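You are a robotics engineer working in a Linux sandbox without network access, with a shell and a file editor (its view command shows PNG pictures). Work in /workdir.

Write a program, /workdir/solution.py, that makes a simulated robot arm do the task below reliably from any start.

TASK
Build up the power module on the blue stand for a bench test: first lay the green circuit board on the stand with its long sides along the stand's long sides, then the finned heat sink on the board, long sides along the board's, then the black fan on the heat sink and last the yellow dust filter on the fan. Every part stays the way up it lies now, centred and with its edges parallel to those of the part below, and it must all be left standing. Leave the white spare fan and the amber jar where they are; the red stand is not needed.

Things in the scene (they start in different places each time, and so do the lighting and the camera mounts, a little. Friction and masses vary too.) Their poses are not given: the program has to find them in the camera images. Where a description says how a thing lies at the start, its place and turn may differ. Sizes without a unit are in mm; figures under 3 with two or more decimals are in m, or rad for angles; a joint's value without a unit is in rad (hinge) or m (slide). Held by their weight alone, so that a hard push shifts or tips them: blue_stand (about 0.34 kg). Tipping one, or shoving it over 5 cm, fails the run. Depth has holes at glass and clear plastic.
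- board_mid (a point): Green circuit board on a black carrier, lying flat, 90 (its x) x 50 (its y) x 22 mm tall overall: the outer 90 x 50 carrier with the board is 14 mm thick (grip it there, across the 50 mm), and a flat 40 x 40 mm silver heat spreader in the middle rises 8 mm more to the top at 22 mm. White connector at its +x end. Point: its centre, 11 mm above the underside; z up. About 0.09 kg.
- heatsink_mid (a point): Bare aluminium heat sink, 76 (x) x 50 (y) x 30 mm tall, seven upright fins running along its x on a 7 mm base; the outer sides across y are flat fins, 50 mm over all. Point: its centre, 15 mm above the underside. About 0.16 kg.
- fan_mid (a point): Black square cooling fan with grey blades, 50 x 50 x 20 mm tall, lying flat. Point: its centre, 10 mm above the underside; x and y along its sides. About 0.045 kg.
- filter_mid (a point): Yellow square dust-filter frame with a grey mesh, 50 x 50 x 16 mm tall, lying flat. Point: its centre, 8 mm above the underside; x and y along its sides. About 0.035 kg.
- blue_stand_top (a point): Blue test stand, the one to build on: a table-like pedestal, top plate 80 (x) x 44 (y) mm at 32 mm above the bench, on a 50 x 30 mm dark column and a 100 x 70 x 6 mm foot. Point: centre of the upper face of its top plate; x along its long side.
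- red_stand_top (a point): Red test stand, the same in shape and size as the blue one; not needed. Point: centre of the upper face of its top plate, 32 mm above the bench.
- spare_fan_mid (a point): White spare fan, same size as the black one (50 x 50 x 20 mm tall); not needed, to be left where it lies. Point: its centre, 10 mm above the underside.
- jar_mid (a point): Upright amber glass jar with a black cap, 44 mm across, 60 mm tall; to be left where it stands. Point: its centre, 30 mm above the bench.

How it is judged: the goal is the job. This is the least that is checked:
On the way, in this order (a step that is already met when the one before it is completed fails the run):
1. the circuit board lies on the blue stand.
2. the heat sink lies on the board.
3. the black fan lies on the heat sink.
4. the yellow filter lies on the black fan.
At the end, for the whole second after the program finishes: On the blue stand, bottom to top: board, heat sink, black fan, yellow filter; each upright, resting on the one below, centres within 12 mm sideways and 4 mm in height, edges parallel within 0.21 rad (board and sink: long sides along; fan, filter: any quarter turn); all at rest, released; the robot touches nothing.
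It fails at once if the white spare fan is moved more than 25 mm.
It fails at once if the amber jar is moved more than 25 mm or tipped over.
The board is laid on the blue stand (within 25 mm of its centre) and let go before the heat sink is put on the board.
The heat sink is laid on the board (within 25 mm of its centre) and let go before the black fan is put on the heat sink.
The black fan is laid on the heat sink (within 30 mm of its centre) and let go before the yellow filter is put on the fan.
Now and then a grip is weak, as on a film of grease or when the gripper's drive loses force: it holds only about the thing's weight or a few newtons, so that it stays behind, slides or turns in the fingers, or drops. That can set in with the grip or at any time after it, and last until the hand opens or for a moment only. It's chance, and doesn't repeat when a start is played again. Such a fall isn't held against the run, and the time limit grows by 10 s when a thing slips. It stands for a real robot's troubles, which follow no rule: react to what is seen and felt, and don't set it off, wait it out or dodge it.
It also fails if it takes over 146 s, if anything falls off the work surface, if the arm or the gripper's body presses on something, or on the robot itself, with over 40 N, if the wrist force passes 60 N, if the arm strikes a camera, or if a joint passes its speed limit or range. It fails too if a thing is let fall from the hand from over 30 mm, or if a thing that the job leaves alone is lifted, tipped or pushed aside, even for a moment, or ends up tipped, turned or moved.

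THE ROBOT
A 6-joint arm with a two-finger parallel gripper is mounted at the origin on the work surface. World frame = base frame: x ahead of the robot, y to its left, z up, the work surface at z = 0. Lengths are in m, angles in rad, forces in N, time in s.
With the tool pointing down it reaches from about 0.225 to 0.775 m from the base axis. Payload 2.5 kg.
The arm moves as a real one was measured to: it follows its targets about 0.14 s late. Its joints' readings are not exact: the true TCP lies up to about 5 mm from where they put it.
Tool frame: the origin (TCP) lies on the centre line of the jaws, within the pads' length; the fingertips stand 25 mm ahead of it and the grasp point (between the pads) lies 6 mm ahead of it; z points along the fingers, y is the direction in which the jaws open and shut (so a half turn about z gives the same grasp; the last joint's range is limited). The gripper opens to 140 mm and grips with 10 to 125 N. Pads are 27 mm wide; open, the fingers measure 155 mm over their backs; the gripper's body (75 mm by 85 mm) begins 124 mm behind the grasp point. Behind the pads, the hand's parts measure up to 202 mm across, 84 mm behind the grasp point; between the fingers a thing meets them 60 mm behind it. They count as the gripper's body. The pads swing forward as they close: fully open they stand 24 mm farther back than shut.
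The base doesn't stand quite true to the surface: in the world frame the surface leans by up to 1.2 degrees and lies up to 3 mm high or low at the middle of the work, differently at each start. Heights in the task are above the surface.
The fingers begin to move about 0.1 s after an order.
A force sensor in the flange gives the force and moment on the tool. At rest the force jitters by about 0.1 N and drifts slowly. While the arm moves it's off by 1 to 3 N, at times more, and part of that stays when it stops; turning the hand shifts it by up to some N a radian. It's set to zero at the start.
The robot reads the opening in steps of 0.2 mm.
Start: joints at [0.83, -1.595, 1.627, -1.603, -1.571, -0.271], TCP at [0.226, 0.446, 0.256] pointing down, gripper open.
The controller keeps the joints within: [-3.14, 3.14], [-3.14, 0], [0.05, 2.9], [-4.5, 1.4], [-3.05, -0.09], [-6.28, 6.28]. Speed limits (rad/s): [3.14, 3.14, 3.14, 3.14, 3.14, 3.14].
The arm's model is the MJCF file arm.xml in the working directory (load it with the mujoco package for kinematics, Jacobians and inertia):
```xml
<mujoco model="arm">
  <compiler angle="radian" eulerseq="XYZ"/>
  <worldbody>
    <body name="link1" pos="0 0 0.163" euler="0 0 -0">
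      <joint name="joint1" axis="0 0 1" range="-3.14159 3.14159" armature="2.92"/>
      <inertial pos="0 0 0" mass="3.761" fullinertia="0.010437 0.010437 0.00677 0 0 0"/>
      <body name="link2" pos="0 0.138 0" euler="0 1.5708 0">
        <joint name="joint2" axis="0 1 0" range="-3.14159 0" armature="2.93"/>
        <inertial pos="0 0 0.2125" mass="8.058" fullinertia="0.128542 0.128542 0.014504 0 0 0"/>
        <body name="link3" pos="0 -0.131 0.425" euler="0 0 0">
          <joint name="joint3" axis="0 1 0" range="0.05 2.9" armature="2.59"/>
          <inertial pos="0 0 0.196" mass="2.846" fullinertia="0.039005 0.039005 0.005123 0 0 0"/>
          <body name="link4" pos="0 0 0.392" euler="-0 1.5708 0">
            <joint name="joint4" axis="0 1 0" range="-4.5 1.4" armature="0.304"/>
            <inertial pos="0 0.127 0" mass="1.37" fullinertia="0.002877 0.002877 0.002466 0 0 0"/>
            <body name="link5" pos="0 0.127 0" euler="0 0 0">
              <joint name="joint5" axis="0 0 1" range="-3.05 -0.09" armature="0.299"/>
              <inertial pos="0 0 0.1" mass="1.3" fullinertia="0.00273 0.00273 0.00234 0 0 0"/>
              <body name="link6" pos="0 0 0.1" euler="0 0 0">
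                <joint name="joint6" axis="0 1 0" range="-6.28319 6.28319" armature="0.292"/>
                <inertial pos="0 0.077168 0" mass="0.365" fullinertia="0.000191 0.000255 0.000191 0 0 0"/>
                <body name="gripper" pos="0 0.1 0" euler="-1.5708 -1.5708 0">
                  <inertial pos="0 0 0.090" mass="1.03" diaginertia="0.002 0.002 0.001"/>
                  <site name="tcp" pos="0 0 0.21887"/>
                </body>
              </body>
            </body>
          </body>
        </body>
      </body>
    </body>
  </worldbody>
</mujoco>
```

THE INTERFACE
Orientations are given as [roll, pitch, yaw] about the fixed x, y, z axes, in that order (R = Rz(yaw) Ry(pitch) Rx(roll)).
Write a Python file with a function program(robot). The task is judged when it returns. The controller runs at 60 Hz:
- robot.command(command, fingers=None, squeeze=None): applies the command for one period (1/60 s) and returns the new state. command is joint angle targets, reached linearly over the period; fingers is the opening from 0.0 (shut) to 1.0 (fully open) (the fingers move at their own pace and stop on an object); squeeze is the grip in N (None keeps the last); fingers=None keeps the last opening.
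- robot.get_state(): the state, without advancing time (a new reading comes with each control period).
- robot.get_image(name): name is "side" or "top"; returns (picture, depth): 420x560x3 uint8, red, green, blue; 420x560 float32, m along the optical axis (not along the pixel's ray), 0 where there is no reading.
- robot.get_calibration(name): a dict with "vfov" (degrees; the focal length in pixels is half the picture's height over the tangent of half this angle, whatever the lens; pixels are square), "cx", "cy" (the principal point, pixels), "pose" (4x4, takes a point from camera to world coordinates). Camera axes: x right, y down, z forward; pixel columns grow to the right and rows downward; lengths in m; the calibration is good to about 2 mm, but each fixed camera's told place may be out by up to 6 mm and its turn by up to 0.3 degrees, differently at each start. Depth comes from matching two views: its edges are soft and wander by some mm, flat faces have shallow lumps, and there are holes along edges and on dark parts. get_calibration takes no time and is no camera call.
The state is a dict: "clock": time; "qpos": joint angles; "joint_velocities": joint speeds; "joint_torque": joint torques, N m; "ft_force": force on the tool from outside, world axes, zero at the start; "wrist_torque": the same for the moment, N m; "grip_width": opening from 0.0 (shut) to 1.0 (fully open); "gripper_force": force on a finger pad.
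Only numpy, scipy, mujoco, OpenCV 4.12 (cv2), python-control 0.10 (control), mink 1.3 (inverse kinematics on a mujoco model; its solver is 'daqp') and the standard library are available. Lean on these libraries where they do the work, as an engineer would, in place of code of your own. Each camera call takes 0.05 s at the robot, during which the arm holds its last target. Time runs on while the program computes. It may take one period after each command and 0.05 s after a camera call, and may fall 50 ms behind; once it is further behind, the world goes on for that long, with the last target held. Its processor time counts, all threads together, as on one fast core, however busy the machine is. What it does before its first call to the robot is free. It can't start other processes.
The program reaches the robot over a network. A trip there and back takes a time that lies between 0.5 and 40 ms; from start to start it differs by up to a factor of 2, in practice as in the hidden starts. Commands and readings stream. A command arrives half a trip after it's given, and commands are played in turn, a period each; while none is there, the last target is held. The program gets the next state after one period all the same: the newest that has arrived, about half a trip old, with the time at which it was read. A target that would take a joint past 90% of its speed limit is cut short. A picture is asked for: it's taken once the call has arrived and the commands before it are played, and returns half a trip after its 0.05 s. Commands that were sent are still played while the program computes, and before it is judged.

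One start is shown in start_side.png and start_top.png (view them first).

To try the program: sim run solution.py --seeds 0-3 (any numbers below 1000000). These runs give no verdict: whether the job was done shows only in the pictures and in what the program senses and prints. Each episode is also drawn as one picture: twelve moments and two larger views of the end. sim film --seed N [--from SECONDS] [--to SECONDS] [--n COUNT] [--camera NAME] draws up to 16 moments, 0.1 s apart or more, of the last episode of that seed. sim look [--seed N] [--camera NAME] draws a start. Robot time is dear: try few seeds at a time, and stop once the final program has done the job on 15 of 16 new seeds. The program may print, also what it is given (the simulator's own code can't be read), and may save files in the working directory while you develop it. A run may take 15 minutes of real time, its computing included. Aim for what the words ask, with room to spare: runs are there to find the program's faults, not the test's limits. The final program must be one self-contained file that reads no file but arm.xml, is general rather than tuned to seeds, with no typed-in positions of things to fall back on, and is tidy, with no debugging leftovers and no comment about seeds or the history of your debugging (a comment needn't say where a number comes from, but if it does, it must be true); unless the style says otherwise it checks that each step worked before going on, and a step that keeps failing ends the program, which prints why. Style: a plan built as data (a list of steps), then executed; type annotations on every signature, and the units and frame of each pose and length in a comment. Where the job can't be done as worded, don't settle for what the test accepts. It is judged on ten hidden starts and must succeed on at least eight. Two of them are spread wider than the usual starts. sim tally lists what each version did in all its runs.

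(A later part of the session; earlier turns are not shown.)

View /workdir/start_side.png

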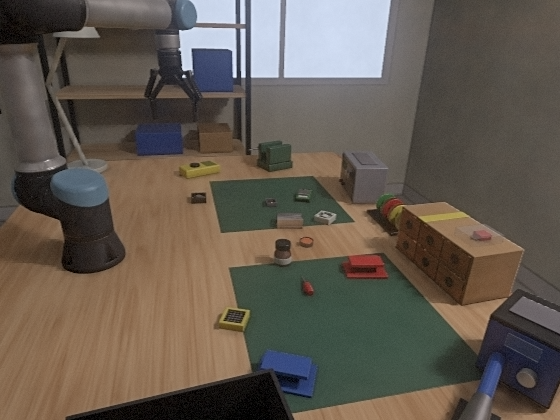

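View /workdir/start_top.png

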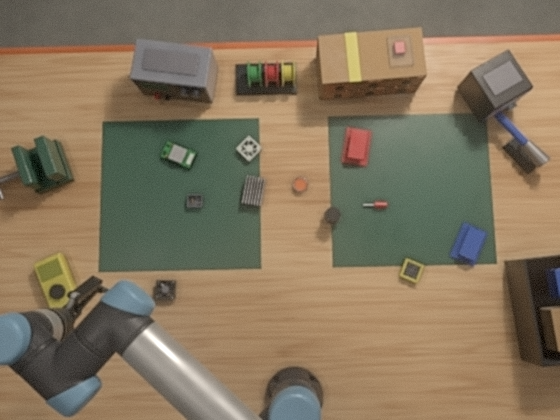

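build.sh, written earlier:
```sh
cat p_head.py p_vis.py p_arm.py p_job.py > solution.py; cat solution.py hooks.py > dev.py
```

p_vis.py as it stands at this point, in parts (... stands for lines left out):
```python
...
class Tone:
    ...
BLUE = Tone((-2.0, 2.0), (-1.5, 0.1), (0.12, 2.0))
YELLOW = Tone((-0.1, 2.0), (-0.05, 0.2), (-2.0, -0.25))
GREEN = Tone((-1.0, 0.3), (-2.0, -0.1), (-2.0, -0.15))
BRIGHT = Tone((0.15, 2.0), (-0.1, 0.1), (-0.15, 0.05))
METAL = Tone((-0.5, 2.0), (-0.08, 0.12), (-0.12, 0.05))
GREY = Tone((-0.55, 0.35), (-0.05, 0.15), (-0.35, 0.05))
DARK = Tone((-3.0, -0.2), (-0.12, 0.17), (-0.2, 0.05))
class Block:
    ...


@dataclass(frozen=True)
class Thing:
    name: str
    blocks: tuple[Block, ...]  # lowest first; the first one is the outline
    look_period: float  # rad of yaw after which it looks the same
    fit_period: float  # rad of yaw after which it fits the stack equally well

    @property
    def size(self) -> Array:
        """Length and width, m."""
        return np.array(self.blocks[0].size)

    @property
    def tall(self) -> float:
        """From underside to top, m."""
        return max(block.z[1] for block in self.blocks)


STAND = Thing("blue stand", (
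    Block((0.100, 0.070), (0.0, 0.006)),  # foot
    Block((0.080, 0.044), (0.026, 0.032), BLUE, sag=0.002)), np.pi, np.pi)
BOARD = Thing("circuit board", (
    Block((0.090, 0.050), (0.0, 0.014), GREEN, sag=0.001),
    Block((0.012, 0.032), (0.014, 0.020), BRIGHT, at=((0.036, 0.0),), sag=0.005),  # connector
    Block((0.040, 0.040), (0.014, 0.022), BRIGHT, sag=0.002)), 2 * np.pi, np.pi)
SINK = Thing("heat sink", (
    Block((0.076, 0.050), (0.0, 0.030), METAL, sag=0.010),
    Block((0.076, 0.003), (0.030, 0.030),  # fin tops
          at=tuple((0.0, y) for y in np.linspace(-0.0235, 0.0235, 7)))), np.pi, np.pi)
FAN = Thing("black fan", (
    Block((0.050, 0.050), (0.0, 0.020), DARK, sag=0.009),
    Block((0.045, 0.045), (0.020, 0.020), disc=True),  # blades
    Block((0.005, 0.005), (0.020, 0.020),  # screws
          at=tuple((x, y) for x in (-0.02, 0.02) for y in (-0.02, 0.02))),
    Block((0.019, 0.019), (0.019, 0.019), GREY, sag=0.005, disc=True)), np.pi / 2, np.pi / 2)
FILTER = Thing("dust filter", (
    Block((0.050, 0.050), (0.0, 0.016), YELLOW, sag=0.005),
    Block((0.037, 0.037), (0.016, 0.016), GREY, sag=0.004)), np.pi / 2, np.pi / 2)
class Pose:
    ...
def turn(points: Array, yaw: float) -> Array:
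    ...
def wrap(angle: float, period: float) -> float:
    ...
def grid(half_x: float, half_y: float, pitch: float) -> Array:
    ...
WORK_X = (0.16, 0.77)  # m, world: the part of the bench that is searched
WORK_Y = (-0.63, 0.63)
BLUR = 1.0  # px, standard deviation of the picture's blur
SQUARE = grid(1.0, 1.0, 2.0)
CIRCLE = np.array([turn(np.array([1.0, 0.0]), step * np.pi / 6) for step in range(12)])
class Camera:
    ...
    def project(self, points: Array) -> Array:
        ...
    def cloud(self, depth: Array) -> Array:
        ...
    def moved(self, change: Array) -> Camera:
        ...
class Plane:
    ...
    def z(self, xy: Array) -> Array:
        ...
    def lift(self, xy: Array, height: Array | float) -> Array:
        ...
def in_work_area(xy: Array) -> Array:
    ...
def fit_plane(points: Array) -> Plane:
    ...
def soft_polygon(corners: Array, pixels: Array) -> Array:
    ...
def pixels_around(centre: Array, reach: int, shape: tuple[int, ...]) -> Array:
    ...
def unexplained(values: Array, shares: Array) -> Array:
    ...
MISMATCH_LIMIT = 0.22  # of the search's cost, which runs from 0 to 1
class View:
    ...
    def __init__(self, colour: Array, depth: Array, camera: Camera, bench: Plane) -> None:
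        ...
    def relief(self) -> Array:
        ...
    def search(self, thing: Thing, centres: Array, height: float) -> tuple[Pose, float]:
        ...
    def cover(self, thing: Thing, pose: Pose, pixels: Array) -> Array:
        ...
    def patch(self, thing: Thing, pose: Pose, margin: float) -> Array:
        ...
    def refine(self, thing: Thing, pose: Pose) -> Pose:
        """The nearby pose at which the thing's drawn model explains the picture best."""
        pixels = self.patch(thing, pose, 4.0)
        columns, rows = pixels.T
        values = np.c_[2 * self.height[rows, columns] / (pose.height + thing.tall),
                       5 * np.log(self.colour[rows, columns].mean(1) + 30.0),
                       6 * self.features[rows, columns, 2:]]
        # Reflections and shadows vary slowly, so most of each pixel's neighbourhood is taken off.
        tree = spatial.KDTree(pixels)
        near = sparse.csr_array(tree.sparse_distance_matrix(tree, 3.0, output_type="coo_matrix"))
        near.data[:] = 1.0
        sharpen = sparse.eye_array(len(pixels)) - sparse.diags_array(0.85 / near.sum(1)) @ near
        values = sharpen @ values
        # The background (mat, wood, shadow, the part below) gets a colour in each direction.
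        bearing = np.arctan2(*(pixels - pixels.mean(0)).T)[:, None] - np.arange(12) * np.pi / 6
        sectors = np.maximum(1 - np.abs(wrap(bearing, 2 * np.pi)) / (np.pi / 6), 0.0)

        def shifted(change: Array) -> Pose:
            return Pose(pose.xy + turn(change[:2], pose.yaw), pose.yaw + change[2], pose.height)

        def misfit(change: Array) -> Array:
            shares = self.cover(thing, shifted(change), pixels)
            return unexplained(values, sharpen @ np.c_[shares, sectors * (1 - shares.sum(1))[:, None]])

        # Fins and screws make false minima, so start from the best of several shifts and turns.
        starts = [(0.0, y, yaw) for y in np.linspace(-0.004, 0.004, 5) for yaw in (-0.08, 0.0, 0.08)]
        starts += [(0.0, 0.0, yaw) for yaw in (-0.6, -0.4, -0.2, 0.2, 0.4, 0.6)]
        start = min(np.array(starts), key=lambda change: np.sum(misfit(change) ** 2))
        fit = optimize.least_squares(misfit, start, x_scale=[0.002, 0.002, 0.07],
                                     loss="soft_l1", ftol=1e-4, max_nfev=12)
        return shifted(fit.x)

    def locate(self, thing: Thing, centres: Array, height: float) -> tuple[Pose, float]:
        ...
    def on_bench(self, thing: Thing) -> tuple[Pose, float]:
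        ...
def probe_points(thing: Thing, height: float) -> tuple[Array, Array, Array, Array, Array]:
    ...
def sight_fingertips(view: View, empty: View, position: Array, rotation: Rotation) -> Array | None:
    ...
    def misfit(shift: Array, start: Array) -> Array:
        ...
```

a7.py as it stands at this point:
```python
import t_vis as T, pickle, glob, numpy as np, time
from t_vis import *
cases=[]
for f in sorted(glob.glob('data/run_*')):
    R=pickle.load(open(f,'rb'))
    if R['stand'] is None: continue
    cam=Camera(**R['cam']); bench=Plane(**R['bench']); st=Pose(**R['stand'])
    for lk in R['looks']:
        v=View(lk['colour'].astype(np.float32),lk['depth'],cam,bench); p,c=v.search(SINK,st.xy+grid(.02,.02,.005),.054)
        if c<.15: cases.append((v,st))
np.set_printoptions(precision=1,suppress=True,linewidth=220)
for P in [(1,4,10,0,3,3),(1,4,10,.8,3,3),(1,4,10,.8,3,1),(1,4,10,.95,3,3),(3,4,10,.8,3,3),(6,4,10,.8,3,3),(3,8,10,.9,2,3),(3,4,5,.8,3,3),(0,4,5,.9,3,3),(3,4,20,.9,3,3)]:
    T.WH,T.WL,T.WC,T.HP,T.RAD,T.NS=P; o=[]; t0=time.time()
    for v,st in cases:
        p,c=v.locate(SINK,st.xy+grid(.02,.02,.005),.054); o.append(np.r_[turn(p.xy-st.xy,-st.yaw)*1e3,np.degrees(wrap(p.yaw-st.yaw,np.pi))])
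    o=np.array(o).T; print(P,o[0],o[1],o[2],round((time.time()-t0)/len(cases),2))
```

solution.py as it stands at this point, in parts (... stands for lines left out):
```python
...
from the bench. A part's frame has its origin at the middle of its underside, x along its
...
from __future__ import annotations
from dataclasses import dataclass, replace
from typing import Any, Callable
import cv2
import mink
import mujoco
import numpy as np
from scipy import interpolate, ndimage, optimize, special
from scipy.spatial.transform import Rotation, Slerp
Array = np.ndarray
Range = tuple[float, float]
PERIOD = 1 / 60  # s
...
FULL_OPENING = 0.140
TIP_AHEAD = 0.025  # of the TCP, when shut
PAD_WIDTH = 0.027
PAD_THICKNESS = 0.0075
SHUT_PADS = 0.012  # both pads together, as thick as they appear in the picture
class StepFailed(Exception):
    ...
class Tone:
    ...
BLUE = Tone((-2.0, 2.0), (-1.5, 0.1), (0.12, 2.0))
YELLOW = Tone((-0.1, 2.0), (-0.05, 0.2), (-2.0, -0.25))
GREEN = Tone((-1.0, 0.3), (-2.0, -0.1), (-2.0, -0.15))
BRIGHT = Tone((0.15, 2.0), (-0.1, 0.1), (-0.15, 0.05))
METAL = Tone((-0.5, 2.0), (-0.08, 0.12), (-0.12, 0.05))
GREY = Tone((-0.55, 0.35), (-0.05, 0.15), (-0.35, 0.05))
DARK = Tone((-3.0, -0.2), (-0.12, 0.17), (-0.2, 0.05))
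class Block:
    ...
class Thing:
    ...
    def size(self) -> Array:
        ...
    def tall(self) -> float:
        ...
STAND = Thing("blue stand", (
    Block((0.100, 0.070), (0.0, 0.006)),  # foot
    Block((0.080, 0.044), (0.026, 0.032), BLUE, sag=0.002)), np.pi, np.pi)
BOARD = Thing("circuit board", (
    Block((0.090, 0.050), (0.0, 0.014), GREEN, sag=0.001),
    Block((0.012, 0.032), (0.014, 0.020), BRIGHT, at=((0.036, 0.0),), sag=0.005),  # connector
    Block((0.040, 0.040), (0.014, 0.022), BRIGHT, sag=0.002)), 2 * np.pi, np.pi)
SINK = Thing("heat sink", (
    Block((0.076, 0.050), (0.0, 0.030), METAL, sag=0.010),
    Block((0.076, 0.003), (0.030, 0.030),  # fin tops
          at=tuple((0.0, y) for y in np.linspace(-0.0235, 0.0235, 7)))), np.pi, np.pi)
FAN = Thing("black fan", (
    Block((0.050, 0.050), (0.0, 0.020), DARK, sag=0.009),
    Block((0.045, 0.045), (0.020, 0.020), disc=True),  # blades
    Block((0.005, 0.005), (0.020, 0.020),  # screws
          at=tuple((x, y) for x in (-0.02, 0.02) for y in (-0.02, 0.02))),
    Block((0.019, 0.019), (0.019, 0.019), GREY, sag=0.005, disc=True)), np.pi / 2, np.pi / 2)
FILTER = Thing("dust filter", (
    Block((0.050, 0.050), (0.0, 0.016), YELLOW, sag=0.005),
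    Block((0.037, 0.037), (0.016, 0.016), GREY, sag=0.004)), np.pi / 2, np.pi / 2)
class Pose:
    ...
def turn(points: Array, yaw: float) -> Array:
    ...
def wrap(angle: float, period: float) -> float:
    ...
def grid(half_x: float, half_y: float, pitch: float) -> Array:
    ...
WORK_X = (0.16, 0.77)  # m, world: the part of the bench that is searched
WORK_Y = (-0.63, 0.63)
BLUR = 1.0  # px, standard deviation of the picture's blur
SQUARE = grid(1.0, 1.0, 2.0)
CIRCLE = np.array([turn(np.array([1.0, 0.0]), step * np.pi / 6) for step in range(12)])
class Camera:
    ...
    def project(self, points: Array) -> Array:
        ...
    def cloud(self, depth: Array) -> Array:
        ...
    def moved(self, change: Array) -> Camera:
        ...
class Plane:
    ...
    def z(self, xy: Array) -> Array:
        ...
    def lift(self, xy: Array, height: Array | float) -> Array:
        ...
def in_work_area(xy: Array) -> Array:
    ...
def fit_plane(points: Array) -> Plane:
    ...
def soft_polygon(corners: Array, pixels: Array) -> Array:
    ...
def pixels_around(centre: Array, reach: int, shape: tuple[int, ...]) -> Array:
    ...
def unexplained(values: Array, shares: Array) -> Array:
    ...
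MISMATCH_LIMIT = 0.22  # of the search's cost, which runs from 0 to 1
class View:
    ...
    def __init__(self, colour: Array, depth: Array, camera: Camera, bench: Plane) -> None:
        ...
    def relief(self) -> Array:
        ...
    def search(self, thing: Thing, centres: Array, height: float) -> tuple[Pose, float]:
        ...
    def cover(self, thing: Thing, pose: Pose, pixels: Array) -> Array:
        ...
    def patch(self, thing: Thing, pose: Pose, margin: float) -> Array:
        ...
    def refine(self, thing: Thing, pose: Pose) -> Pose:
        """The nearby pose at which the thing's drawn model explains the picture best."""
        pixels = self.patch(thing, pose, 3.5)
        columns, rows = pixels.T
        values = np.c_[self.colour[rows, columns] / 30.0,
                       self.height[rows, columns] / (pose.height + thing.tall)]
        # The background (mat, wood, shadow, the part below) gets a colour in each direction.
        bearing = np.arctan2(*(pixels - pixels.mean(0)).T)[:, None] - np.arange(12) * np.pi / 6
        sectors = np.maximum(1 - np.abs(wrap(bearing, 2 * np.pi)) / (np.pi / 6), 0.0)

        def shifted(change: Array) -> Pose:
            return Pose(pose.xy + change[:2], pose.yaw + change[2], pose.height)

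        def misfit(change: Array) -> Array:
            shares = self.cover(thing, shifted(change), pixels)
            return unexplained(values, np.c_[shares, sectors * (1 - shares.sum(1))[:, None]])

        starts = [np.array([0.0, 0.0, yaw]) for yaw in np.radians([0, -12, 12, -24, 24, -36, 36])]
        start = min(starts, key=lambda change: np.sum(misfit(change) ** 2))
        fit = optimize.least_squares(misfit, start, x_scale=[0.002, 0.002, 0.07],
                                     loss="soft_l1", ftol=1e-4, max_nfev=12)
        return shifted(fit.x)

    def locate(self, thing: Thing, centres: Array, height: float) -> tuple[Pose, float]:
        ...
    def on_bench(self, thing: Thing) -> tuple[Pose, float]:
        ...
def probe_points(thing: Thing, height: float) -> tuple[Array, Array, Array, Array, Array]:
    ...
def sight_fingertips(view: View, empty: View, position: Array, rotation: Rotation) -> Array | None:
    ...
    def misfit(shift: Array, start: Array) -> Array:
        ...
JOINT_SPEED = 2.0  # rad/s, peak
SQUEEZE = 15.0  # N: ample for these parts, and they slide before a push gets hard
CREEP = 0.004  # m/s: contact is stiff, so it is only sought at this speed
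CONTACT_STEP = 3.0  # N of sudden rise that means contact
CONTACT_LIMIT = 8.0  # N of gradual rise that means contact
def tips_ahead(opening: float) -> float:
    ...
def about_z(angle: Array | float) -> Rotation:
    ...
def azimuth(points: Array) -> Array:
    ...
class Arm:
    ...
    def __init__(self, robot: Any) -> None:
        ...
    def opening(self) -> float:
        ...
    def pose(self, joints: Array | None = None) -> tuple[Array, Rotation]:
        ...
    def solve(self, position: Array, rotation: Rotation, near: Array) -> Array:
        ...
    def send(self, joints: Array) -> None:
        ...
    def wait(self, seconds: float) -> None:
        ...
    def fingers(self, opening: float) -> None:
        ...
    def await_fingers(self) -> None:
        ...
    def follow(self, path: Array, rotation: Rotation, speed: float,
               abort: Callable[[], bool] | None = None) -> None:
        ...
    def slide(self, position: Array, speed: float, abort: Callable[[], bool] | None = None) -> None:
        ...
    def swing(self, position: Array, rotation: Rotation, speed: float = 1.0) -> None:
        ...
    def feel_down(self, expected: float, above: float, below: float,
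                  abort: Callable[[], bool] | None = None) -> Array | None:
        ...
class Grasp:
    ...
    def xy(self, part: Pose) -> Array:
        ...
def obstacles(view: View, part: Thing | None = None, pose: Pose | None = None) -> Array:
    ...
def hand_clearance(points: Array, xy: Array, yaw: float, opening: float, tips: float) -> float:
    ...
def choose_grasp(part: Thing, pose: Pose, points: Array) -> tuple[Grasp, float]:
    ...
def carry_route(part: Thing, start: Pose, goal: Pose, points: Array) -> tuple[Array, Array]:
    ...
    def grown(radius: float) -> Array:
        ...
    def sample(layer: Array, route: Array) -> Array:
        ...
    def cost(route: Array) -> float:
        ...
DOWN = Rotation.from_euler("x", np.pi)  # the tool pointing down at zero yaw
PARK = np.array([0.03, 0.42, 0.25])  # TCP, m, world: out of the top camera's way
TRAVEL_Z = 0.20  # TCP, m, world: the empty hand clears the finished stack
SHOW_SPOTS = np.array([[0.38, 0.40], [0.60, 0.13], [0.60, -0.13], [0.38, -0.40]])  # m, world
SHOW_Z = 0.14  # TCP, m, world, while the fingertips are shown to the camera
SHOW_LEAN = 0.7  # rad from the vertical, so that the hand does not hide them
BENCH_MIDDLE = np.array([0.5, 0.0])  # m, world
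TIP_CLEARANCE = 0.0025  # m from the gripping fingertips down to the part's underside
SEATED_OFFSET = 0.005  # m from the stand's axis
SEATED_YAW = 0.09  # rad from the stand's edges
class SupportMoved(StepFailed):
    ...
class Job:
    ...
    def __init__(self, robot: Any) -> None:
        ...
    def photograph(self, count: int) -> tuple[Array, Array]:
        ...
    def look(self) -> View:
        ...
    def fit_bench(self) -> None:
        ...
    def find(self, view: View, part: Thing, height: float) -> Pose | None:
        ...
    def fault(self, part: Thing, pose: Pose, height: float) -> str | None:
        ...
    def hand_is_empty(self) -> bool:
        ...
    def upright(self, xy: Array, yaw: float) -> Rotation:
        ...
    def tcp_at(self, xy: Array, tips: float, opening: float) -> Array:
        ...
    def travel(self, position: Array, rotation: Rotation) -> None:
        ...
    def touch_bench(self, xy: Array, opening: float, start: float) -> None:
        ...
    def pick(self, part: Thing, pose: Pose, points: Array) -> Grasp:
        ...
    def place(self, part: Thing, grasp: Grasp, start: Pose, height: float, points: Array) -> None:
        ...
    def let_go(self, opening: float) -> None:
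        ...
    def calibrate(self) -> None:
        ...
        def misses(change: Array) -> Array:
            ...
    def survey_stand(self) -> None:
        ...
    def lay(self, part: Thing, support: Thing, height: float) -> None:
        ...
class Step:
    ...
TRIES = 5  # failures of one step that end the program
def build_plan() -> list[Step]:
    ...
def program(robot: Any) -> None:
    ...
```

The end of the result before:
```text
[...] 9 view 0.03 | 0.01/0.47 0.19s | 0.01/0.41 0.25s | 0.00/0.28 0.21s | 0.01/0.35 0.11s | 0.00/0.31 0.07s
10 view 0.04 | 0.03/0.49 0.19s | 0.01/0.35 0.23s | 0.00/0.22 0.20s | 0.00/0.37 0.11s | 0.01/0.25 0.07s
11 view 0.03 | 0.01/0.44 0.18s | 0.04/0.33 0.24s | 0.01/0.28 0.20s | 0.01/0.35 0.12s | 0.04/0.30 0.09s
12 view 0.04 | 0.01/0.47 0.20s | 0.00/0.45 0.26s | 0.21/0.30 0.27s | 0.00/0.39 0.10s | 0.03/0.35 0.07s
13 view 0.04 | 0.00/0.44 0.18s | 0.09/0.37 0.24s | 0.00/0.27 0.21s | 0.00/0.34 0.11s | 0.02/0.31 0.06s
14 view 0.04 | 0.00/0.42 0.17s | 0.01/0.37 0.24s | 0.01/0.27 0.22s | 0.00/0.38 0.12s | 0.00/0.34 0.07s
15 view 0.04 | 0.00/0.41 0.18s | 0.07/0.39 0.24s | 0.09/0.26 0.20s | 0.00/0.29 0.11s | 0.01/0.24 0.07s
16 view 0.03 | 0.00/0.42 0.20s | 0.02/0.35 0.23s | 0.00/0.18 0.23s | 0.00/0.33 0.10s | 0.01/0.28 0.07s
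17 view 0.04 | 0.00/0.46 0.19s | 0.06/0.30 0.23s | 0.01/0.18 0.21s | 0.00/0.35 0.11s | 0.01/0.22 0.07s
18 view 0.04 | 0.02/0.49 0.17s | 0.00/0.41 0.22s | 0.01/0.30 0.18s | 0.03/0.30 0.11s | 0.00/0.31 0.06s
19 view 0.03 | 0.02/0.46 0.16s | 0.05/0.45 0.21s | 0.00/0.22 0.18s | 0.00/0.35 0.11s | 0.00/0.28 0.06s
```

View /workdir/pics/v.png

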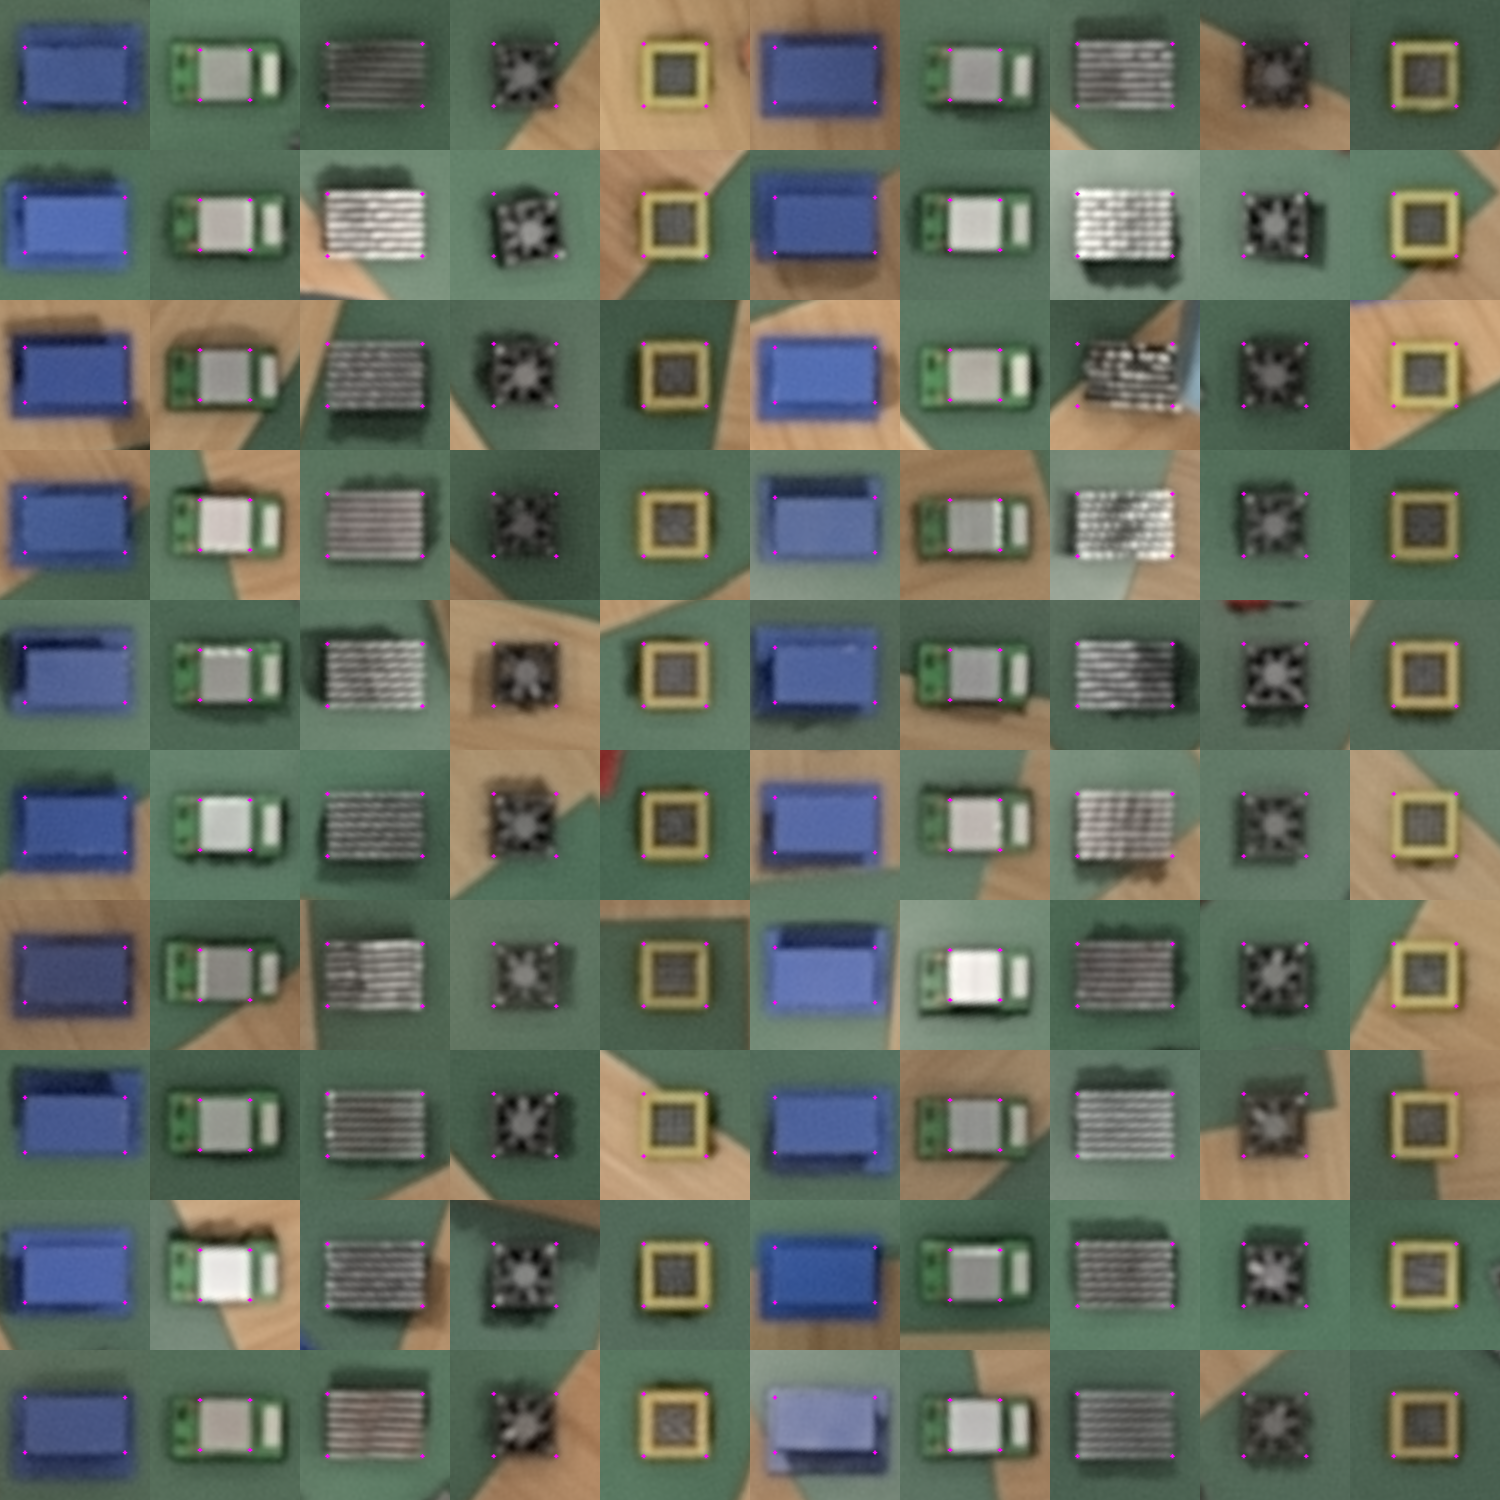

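```bash
cd /workdir; cat > a8.py <<'E'
import pickle,glob,time,sys
base=open('p_head.py').read()+open('p_vis.py').read()
VAL=base[base.index("        values = np.c_[2 *"):base.index("        # Reflections")]
rgb="        values = np.c_[self.colour[rows, columns] / 30.0, self.height[rows, columns] / (pose.height + thing.tall)]\n"
import numpy as np
np.set_printoptions(precision=1,suppress=True,linewidth=220)
for name,src in dict(new0=base.replace("0.85 /","0.0 /"),new5=base.replace("0.85 /","0.5 /"),rgb0=base.replace("0.85 /","0.0 /").replace(VAL,rgb),rgb5=base.replace("0.85 /","0.5 /").replace(VAL,rgb),rgb85=base.replace(VAL,rgb)).items():
    exec(src); out={}
    for f in sorted(glob.glob('data/run_*')):
        R=pickle.load(open(f,'rb'))
        if R['stand'] is None: continue
        cam=Camera(**R['cam']); bench=Plane(**R['bench']); V=[View(lk['colour'].astype(np.float32),lk['depth'],cam,bench) for lk in R['looks']]; st=V[0].on_bench(STAND)[0]
        for v in V:
          for th,h in ((BOARD,.032),(SINK,.054),(FAN,.084),(FILTER,.104)):
            p,c=v.locate(th,st.xy+grid(.01,.01,.005),h)
            if c<.15: out.setdefault(th.name,[]).append(np.r_[turn(p.xy-st.xy,-wrap(st.yaw,np.pi))*1e3,np.degrees(wrap(p.yaw-st.yaw,th.fit_period))])
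    print(name)
    for k,o in out.items(): o=np.array(o).T; print('  ',k,*o)
E
OMP_NUM_THREADS=1 OPENBLAS_NUM_THREADS=1 python a8.py
```

```text
new0
   circuit board [ 3.   0.2  1.  -0.7  0.9] [-0.   1.3 -2.3 -0.1  0.8] [ 0.8 -0.4 -0.4 -1.3  0.6]
   heat sink [ 3.4  1.  -0.7  1.1  1.2 -1.8  5.8 -1.2  4.9] [-1.8  0.  -1.5 -0.4 -0.4  1.2  1.2  1.3  1.1] [ 0.   0.3  0.2  0.1  0.1 -0.  -0.3 -1.  -0.7]
   black fan [ 2.4  1.2 -1.2  2.1  1.4] [ 1.8  0.5 -2.9 -2.4  0.6] [ 0.6  0.1  0.8 -0.2 -0.1]
   dust filter [0.4 2.5 0.9 0.5 2.1] [-0.1  1.9 -1.  -0.4  0.9] [ 0.3 -0.1  0.3  0.6  0.7]
new5
   circuit board [ 2.8 -0.   0.7 -1.2  1.5] [-0.3  1.6 -2.8  0.1  1.4] [ 0.7 -0.4 -1.1 -2.2  0.7]
   heat sink [ 3.5  0.2 -1.1  0.7  0.7 -0.9  6.4 -0.1  5.6] [-1.8  0.3 -1.5 -0.4 -0.4  1.5  1.5  1.5  1.4] [-0.   0.3  0.3  0.1  0.1 -0.1 -0.4 -1.2 -0.8]
   black fan [ 2.4  1.4 -1.   1.9 -2.3] [ 1.9  1.2 -2.8 -2.8 -1. ] [ 0.6  0.9  1.  -0.4  2.1]
   dust filter [0.3 2.4 0.8 0.3 2.2] [-0.2  2.1 -1.1 -0.2  1.1] [ 0.2 -0.2  0.6  0.7  0.6]
rgb0
   circuit board [ 3.2  0.   1.  -0.6 -0.1] [-0.4  0.3 -1.5  1.2  0. ] [ 0.8 -0.2 -0.2 -2.   0.2]
   heat sink [ 5.6  1.9  0.3  4.8  4.8 -7.1  5.  -2.   4. ] [-2.6 -0.7 -0.9  0.   0.   0.5  0.6  0.7  0.6] [ 0.1  0.3 -0.1  0.2  0.2  0.  -0.4 -1.1 -0.7]
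   black fan [ 2.9  0.9 -1.2  2.2  0.9] [ 0.9 -0.6 -2.4 -0.9  0.7] [ 0.9  0.7  1.3 -0.4 -0.5]
   dust filter [0.9 2.4 0.9 0.5 1.6] [-1.   0.9 -0.7  0.1  0.9] [0.5 0.2 0.3 0.8 1.5]
rgb5
   circuit board [ 2.9 -0.3  0.9 -0.8  1. ] [-0.3  0.5 -1.9  1.1  1.1] [ 0.7 -0.1 -0.4 -2.2  0.4]
   heat sink [ 4.7  0.6 -0.3  3.2  3.1 -0.4  6.5  0.9  5.5] [-2.3 -0.3 -0.9  0.1  0.1  1.3  1.4  1.4  1.3] [ 0.   0.4  0.2  0.3  0.3 -0.1 -0.3 -1.1 -0.7]
   black fan [ 2.7  1.  -1.   2.2  1.9] [ 1.3  0.2 -2.3 -0.5  1.4] [ 0.8  0.7  1.3  0.  -0.6]
   dust filter [0.6 2.3 0.9 0.4 2.3] [-0.8  1.3 -0.7  0.2  1.4] [0.4 0.1 0.6 0.9 1.4]
rgb85
   circuit board [ 2.3 -0.5  0.8 -0.9  1.6] [-0.4  0.5 -2.5  0.8  1.7] [ 0.5 -0.1 -1.  -2.2  0.4]
   heat sink [ 3.6 -0.6 -0.9  2.   1.9  1.2  7.3  2.   6.4] [-2.   0.  -0.9 -0.1 -0.1  1.6  1.7  1.7  1.6] [-0.1  0.5  0.4  0.2  0.2 -0.2 -0.5 -1.3 -0.8]
   black fan [ 2.2  1.2 -0.8  2.1 -0.9] [ 1.7  0.5 -2.2  0.5 -1.1] [ 0.6  0.3  1.5  0.8 11.2]
   dust filter [0.1 2.1 0.8 0.4 2.7] [-0.5  1.7 -0.7  0.1  1.6] [0.3 0.4 0.9 0.8 1.1]
```

```bash
cd /workdir; python - <<'E'
s=open('p_vis.py').read()
s=s.replace('''    fit_period: float  # rad of yaw after which it fits the stack equally well
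''','''    fit_period: float  # rad of yaw after which it fits the stack equally well
    shine: float = 0.0  # 0 to 1: how little its overall brightness can be trusted
''')
s=s.replace("np.linspace(-0.0235, 0.0235, 7)))), np.pi, np.pi)","np.linspace(-0.0235, 0.0235, 7)))), np.pi, np.pi, shine=0.85)")
s=s.replace("0.85 / near.sum(1)","thing.shine / near.sum(1)")
s=s.replace("# Reflections and shadows vary slowly, so most of each pixel's neighbourhood is taken off.","# Reflections vary slowly, so on a shiny thing each pixel counts against its neighbours.")
open('p_vis.py','w').write(s)
E
OMP_NUM_THREADS=1 OPENBLAS_NUM_THREADS=1 python t_vis.py >/dev/null; sh build.sh; sim run dev.py --seeds 6-13 > out1.txt; grep -v "see .*h=0.000" out1.txt | uniq -f2 | grep -v "done:"
```

View /workdir/pics/v.png

```text
seed 6: ran (72.6 s, 2.54 s of it while the program computed)
  peaks (forces smoothed over 0.04 s; joint_speed as a share of its limit): {'wrist_N': 7.14, 'joint_speed': 0.63}
  printed:
          [14.7] feel 1.0 peak 7N w=0.0 gf=0.0
          [19.8] feel 1.5 peak 5N w=72.0 gf=0.0
          [27.1] feel -0.5 peak 8N w=49.2 gf=15.5
          [30.0] see circuit board h=0.032 [ 0.454 -0.005] c=0.13 REL [ 1.6 -0.7] 0.4deg
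          [30.0] see circuit board h=0.032 [ 0.454 -0.005] c=0.13 REL [ 1.6 -0.7] 0.4deg
          [35.3] feel -0.4 peak 10N w=72.0 gf=0.0
          [41.5] feel -0.1 peak 5N w=49.4 gf=15.6
          [44.4] see heat sink h=0.054 [ 0.453 -0.005] c=0.06 REL [ 0.9 -0.7] 0.6deg
          [44.4] see heat sink h=0.054 [ 0.453 -0.005] c=0.06 REL [ 0.9 -0.7] 0.6deg
          [50.1] feel 0.1 peak 7N w=72.0 gf=0.0
          [55.7] feel -0.5 peak 6N w=49.2 gf=15.7
          [58.5] see black fan h=0.084 [ 0.452 -0.007] c=0.05 REL [-1.1 -1.6] -0.3deg
          [58.5] see black fan h=0.084 [ 0.452 -0.007] c=0.05 REL [-1.1 -1.6] -0.3deg
          [63.6] feel 0.2 peak 4N w=72.0 gf=0.0
          [68.3] feel 3.1 peak 6N w=48.7 gf=22.9
          [71.0] see dust filter h=0.104 [ 0.453 -0.005] c=0.03 REL [ 0.7 -0.2] -0.3deg
    /workdir/data/run_9065011.pkl
seed 7: ran (87.15 s, 2.76 s of it while the program computed)
  peaks (forces smoothed over 0.04 s; joint_speed as a share of its limit): {'wrist_N': 6.62, 'joint_speed': 0.61}
  printed:
          [14.8] feel -0.1 peak 10N w=0.0 gf=0.0
          [21.1] feel -0.6 peak 6N w=72.0 gf=0.0
          [26.8] feel 0.3 peak 7N w=49.0 gf=15.9
          [29.4] see circuit board h=0.032 [0.406 0.21 ] c=0.09 REL [ 2.8 -0.9] 0.7deg
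          [29.4] see circuit board h=0.032 [0.406 0.21 ] c=0.09 REL [ 2.8 -0.9] 0.7deg
          [34.2] feel 0.3 peak 8N w=72.0 gf=0.0
          [40.6] feel -0.1 peak 6N w=49.4 gf=15.5
          [43.1] see heat sink h=0.054 [0.402 0.208] c=0.00 REL [-2.1 -0.9] 0.3deg
          [43.1] see heat sink h=0.054 [0.402 0.208] c=0.00 REL [-2.1 -0.9] 0.3deg
          [48.9] feel 0.2 peak 5N w=72.0 gf=0.0
          [55.8] feel -0.3 peak 6N w=49.4 gf=15.5
          [58.3] see black fan h=0.084 [0.404 0.21 ] c=0.04 REL [ 1.1 -0.3] -0.2deg
          [58.3] see black fan h=0.084 [0.404 0.21 ] c=0.04 REL [ 1.1 -0.3] -0.2deg
          [63.9] feel 1.3 peak 6N w=72.0 gf=0.0
     65.8 s  could not lay the dust filter on the black fan: the dust filter slipped out of the hand
          [69.2] see black fan h=0.084 [0.404 0.21 ] c=0.06 REL [ 1.1 -0.3] -0.3deg
          [74.9] feel 0.2 peak 6N w=72.0 gf=0.0
          [82.7] feel -0.3 peak 5N w=49.2 gf=15.1
          [85.6] see dust filter h=0.104 [0.406 0.211] c=0.02 REL [ 2.9 -0.5] 1.0deg
    /workdir/data/run_9078232.pkl
seed 8: ran (96.28 s, 2.96 s of it while the program computed)
  peaks (forces smoothed over 0.04 s; joint_speed as a share of its limit): {'wrist_N': 5.81, 'joint_speed': 0.63}
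  printed:
          [15.2] feel -1.0 peak 5N w=0.0 gf=0.0
          [21.7] feel -1.7 peak 5N w=72.0 gf=0.0
          [30.1] feel -0.1 peak 5N w=49.2 gf=15.1
          [33.9] see circuit board h=0.032 [ 0.452 -0.434] c=0.07 REL [1.2 0.3] 0.8deg
          [33.9] see circuit board h=0.032 [ 0.452 -0.434] c=0.07 REL [1.2 0.3] 0.8deg
          [39.7] feel -0.2 peak 7N w=72.0 gf=0.0
          [46.3] feel -0.4 peak 4N w=49.4 gf=15.8
          [50.0] see heat sink h=0.054 [ 0.452 -0.433] c=0.00 REL [ 1.1 -0.3] -0.1deg
          [50.0] see heat sink h=0.054 [ 0.452 -0.433] c=0.00 REL [ 1.1 -0.3] -0.1deg
          [55.2] feel -0.4 peak 9N w=72.0 gf=0.0
          [62.9] feel -0.2 peak 5N w=49.6 gf=15.1
          [66.6] see black fan h=0.084 [ 0.458 -0.432] c=0.01 REL [-4.9 -2.3] 4.1deg
     66.6 s  could not lay the black fan on the heat sink: the black fan is 5.4 mm and 0.07 rad out of place
          [66.6] see black fan h=0.084 [ 0.458 -0.432] c=0.01 REL [-4.9 -2.3] 4.1deg
          [72.0] feel None peak 1N w=72.0 gf=0.0
          [76.4] feel 0.1 peak 5N w=50.0 gf=14.8
          [80.0] see black fan h=0.084 [ 0.45  -0.433] c=0.02 REL [ 2.6 -0.1] -2.4deg
          [80.0] see black fan h=0.084 [ 0.45  -0.433] c=0.02 REL [ 2.6 -0.1] -2.4deg
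          [86.1] feel -0.6 peak 8N w=72.0 gf=0.0
          [91.1] feel -0.1 peak 5N w=49.2 gf=15.1
          [94.7] see dust filter h=0.104 [ 0.452 -0.434] c=0.01 REL [1.3 0.4] 0.1deg
    /workdir/data/run_9084740.pkl
seed 9: ran (79.3 s, 2.48 s of it while the program computed)
  peaks (forces smoothed over 0.04 s; joint_speed as a share of its limit): {'wrist_N': 5.17, 'joint_speed': 0.62}
  printed:
          [15.2] feel -2.7 peak 6N w=0.0 gf=0.0
          [20.8] feel 0.4 peak 5N w=72.0 gf=0.0
          [26.3] feel -0.3 peak 5N w=49.2 gf=15.4
          [30.0] see circuit board h=0.032 [ 0.404 -0.39 ] c=0.09 REL [2.  0.5] 0.6deg
          [30.0] see circuit board h=0.032 [ 0.404 -0.39 ] c=0.09 REL [2.  0.5] 0.6deg
          [35.1] feel 0.1 peak 7N w=72.0 gf=0.0
          [43.2] feel -0.4 peak 5N w=49.4 gf=15.7
          [46.7] see heat sink h=0.054 [ 0.402 -0.39 ] c=0.00 REL [0.3 0.4] 0.4deg
          [46.7] see heat sink h=0.054 [ 0.402 -0.39 ] c=0.00 REL [0.3 0.4] 0.4deg
          [52.2] feel -0.3 peak 7N w=72.0 gf=0.0
          [58.0] feel -0.5 peak 5N w=49.4 gf=15.5
          [61.5] see black fan h=0.084 [ 0.404 -0.388] c=0.00 REL [2.2 2.5] 0.6deg
          [61.5] see black fan h=0.084 [ 0.404 -0.388] c=0.00 REL [2.2 2.5] 0.6deg
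          [66.4] feel 0.8 peak 4N w=72.0 gf=0.0
          [74.3] feel -0.2 peak 4N w=49.2 gf=15.2
          [77.8] see dust filter h=0.104 [ 0.404 -0.39 ] c=0.01 REL [2.4 0.4] 1.2deg
    /workdir/data/run_9067446.pkl
seed 10: ran (82.79 s, 2.63 s of it while the program computed)
  peaks (forces smoothed over 0.04 s; joint_speed as a share of its limit): {'wrist_N': 6.03, 'joint_speed': 0.63}
  printed:
          [14.8] feel -0.6 peak 8N w=0.0 gf=0.0
          [20.3] feel -0.5 peak 6N w=72.0 gf=0.0
          [26.8] feel 0.2 peak 6N w=49.2 gf=14.9
          [29.7] see circuit board h=0.032 [ 0.493 -0.013] c=0.09 REL [0.3 0.2] 2.3deg
          [29.7] see circuit board h=0.032 [ 0.493 -0.013] c=0.09 REL [0.3 0.2] 2.3deg
          [34.7] feel -0.5 peak 7N w=72.0 gf=0.0
          [41.1] feel 0.1 peak 4N w=49.4 gf=15.5
          [44.0] see heat sink h=0.054 [ 0.492 -0.013] c=0.03 REL [-0.9  0.1] 0.3deg
          [44.0] see black fan h=0.084 [ 0.479 -0.016] c=0.45 REL [-14.3  -1.1] -7.6deg
          [44.0] see heat sink h=0.054 [ 0.492 -0.013] c=0.03 REL [-0.9  0.1] 0.3deg
          [49.7] feel 0.9 peak 9N w=72.0 gf=0.0
          [55.8] feel -0.2 peak 6N w=49.4 gf=15.3
          [58.6] see black fan h=0.084 [ 0.495 -0.013] c=0.09 REL [1.9 0.2] 0.9deg
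          [58.6] see black fan h=0.084 [ 0.495 -0.013] c=0.09 REL [1.9 0.2] 0.9deg
          [64.0] feel 0.3 peak 6N w=72.0 gf=0.0
     65.2 s  could not lay the dust filter on the black fan: the dust filter slipped out of the hand
          [68.1] see black fan h=0.084 [ 0.495 -0.013] c=0.06 REL [ 1.9 -0. ] 0.6deg
          [73.3] feel 0.1 peak 7N w=72.0 gf=0.0
          [78.3] feel -0.4 peak 6N w=49.2 gf=15.2
          [81.2] see dust filter h=0.104 [ 0.495 -0.015] c=0.03 REL [ 2.1 -1.6] 1.0deg
    /workdir/data/run_9150984.pkl
seed 11: ran (74.84 s, 2.48 s of it while the program computed)
  peaks (forces smoothed over 0.04 s; joint_speed as a share of its limit): {'wrist_N': 6.92, 'joint_speed': 0.61}
  printed:
          [15.7] feel -4.3 peak 10N w=0.0 gf=0.0
          [21.4] feel -0.3 peak 10N w=72.0 gf=0.0
          [26.9] feel 0.4 peak 4N w=49.0 gf=16.9
          [30.0] see circuit board h=0.032 [ 0.598 -0.049] c=0.08 REL [ 0.1 -0.2] 1.2deg
          [30.0] see circuit board h=0.032 [ 0.598 -0.049] c=0.08 REL [ 0.1 -0.2] 1.2deg
          [35.5] feel -0.4 peak 9N w=72.0 gf=0.0
          [43.0] feel 0.3 peak 4N w=49.6 gf=15.3
          [46.1] see heat sink h=0.054 [ 0.596 -0.049] c=0.00 REL [-1.9  0.1] 0.6deg
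          [46.1] see heat sink h=0.054 [ 0.596 -0.049] c=0.00 REL [-1.9  0.1] 0.6deg
          [51.0] feel 0.3 peak 5N w=72.0 gf=0.0
          [57.2] feel -0.0 peak 4N w=49.4 gf=15.3
          [60.2] see black fan h=0.084 [ 0.597 -0.048] c=0.03 REL [0.2 0.6] 0.5deg
          [60.2] see black fan h=0.084 [ 0.597 -0.048] c=0.03 REL [0.2 0.6] 0.5deg
          [65.2] feel 0.1 peak 7N w=72.0 gf=0.0
          [70.3] feel -0.1 peak 4N w=49.2 gf=15.0
          [73.3] see dust filter h=0.104 [ 0.598 -0.047] c=0.01 REL [1.1 1.6] 0.9deg
    /workdir/data/run_9134887.pkl
seed 12: ran (83.6 s, 2.49 s of it while the program computed)
  peaks (forces smoothed over 0.04 s; joint_speed as a share of its limit): {'wrist_N': 5.02, 'joint_speed': 0.63}
  printed:
          [15.6] feel -0.5 peak 7N w=0.0 gf=0.0
          [21.4] feel 0.0 peak 7N w=72.0 gf=0.0
          [27.0] feel 0.2 peak 7N w=49.2 gf=15.1
          [31.0] see circuit board h=0.032 [0.469 0.52 ] c=0.06 REL [ 0.7 -0.3] 0.2deg
          [31.0] see circuit board h=0.032 [0.469 0.52 ] c=0.06 REL [ 0.7 -0.3] 0.2deg
          [36.8] feel 1.2 peak 6N w=72.0 gf=0.0
          [46.4] feel 0.2 peak 5N w=49.4 gf=15.7
          [50.4] see heat sink h=0.054 [0.47  0.521] c=0.00 REL [1.9 0.6] -0.2deg
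          [50.4] see black fan h=0.084 [0.478 0.515] c=0.42 REL [ 6.9 -8.8] 4.7deg
          [50.4] see heat sink h=0.054 [0.47  0.521] c=0.00 REL [1.9 0.6] -0.2deg
          [56.2] feel -0.3 peak 8N w=72.0 gf=0.0
          [64.4] feel -0.1 peak 5N w=49.4 gf=15.3
          [66.9] see black fan h=0.084 [0.471 0.517] c=0.00 REL [ 0.9 -3.3] 0.5deg
          [66.9] see black fan h=0.084 [0.471 0.517] c=0.00 REL [ 0.9 -3.3] 0.5deg
          [72.3] feel -0.0 peak 5N w=72.0 gf=0.0
          [79.6] feel 0.0 peak 3N w=49.2 gf=15.1
          [82.0] see dust filter h=0.104 [0.468 0.52 ] c=0.08 REL [ 0.  -0.4] -1.0deg
    /workdir/data/run_9149053.pkl
seed 13: ran (75.08 s, 2.48 s of it while the program computed)
  peaks (forces smoothed over 0.04 s; joint_speed as a share of its limit): {'wrist_N': 5.12, 'joint_speed': 0.61}
  printed:
          [16.0] feel -1.1 peak 6N w=0.0 gf=0.0
          [21.9] feel -0.8 peak 7N w=72.0 gf=0.0
          [28.2] feel 0.0 peak 5N w=49.0 gf=16.2
          [30.8] see circuit board h=0.032 [0.484 0.326] c=0.05 REL [1.8 1.4] 0.9deg
          [30.8] see circuit board h=0.032 [0.484 0.326] c=0.05 REL [1.8 1.4] 0.9deg
          [35.8] feel -0.0 peak 5N w=72.0 gf=0.0
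          [41.8] feel -0.2 peak 5N w=49.4 gf=15.8
          [44.3] see heat sink h=0.054 [0.484 0.325] c=0.00 REL [1.1 0.5] -0.4deg
          [44.3] see heat sink h=0.054 [0.484 0.325] c=0.00 REL [1.1 0.5] -0.4deg
          [49.4] feel -0.3 peak 5N w=72.0 gf=0.0
          [54.9] feel -0.4 peak 4N w=49.4 gf=15.5
          [57.4] see black fan h=0.084 [0.482 0.325] c=0.00 REL [-0.1  0.4] -0.9deg
          [57.4] see black fan h=0.084 [0.482 0.325] c=0.00 REL [-0.1  0.4] -0.9deg
          [63.1] feel 0.6 peak 5N w=72.0 gf=0.0
          [71.0] feel -0.3 peak 5N w=49.2 gf=15.2
          [73.5] see dust filter h=0.104 [0.484 0.324] c=0.00 REL [ 1.5 -0.3] 1.8deg
    /workdir/data/run_9156858.pkl
seed 6 drawn, picture: /workdir/pics/film_38_6.png
seed 7 drawn, picture: /workdir/pics/film_38_7.png
seed 8 drawn, picture: /workdir/pics/film_38_8.png
seed 9 drawn, picture: /workdir/pics/film_38_9.png
seed 10 drawn, picture: /workdir/pics/film_38_10.png
seed 11 drawn, picture: /workdir/pics/film_38_11.png
seed 12 drawn, picture: /workdir/pics/film_38_12.png
seed 13 drawn, picture: /workdir/pics/film_38_13.png
8 run
```

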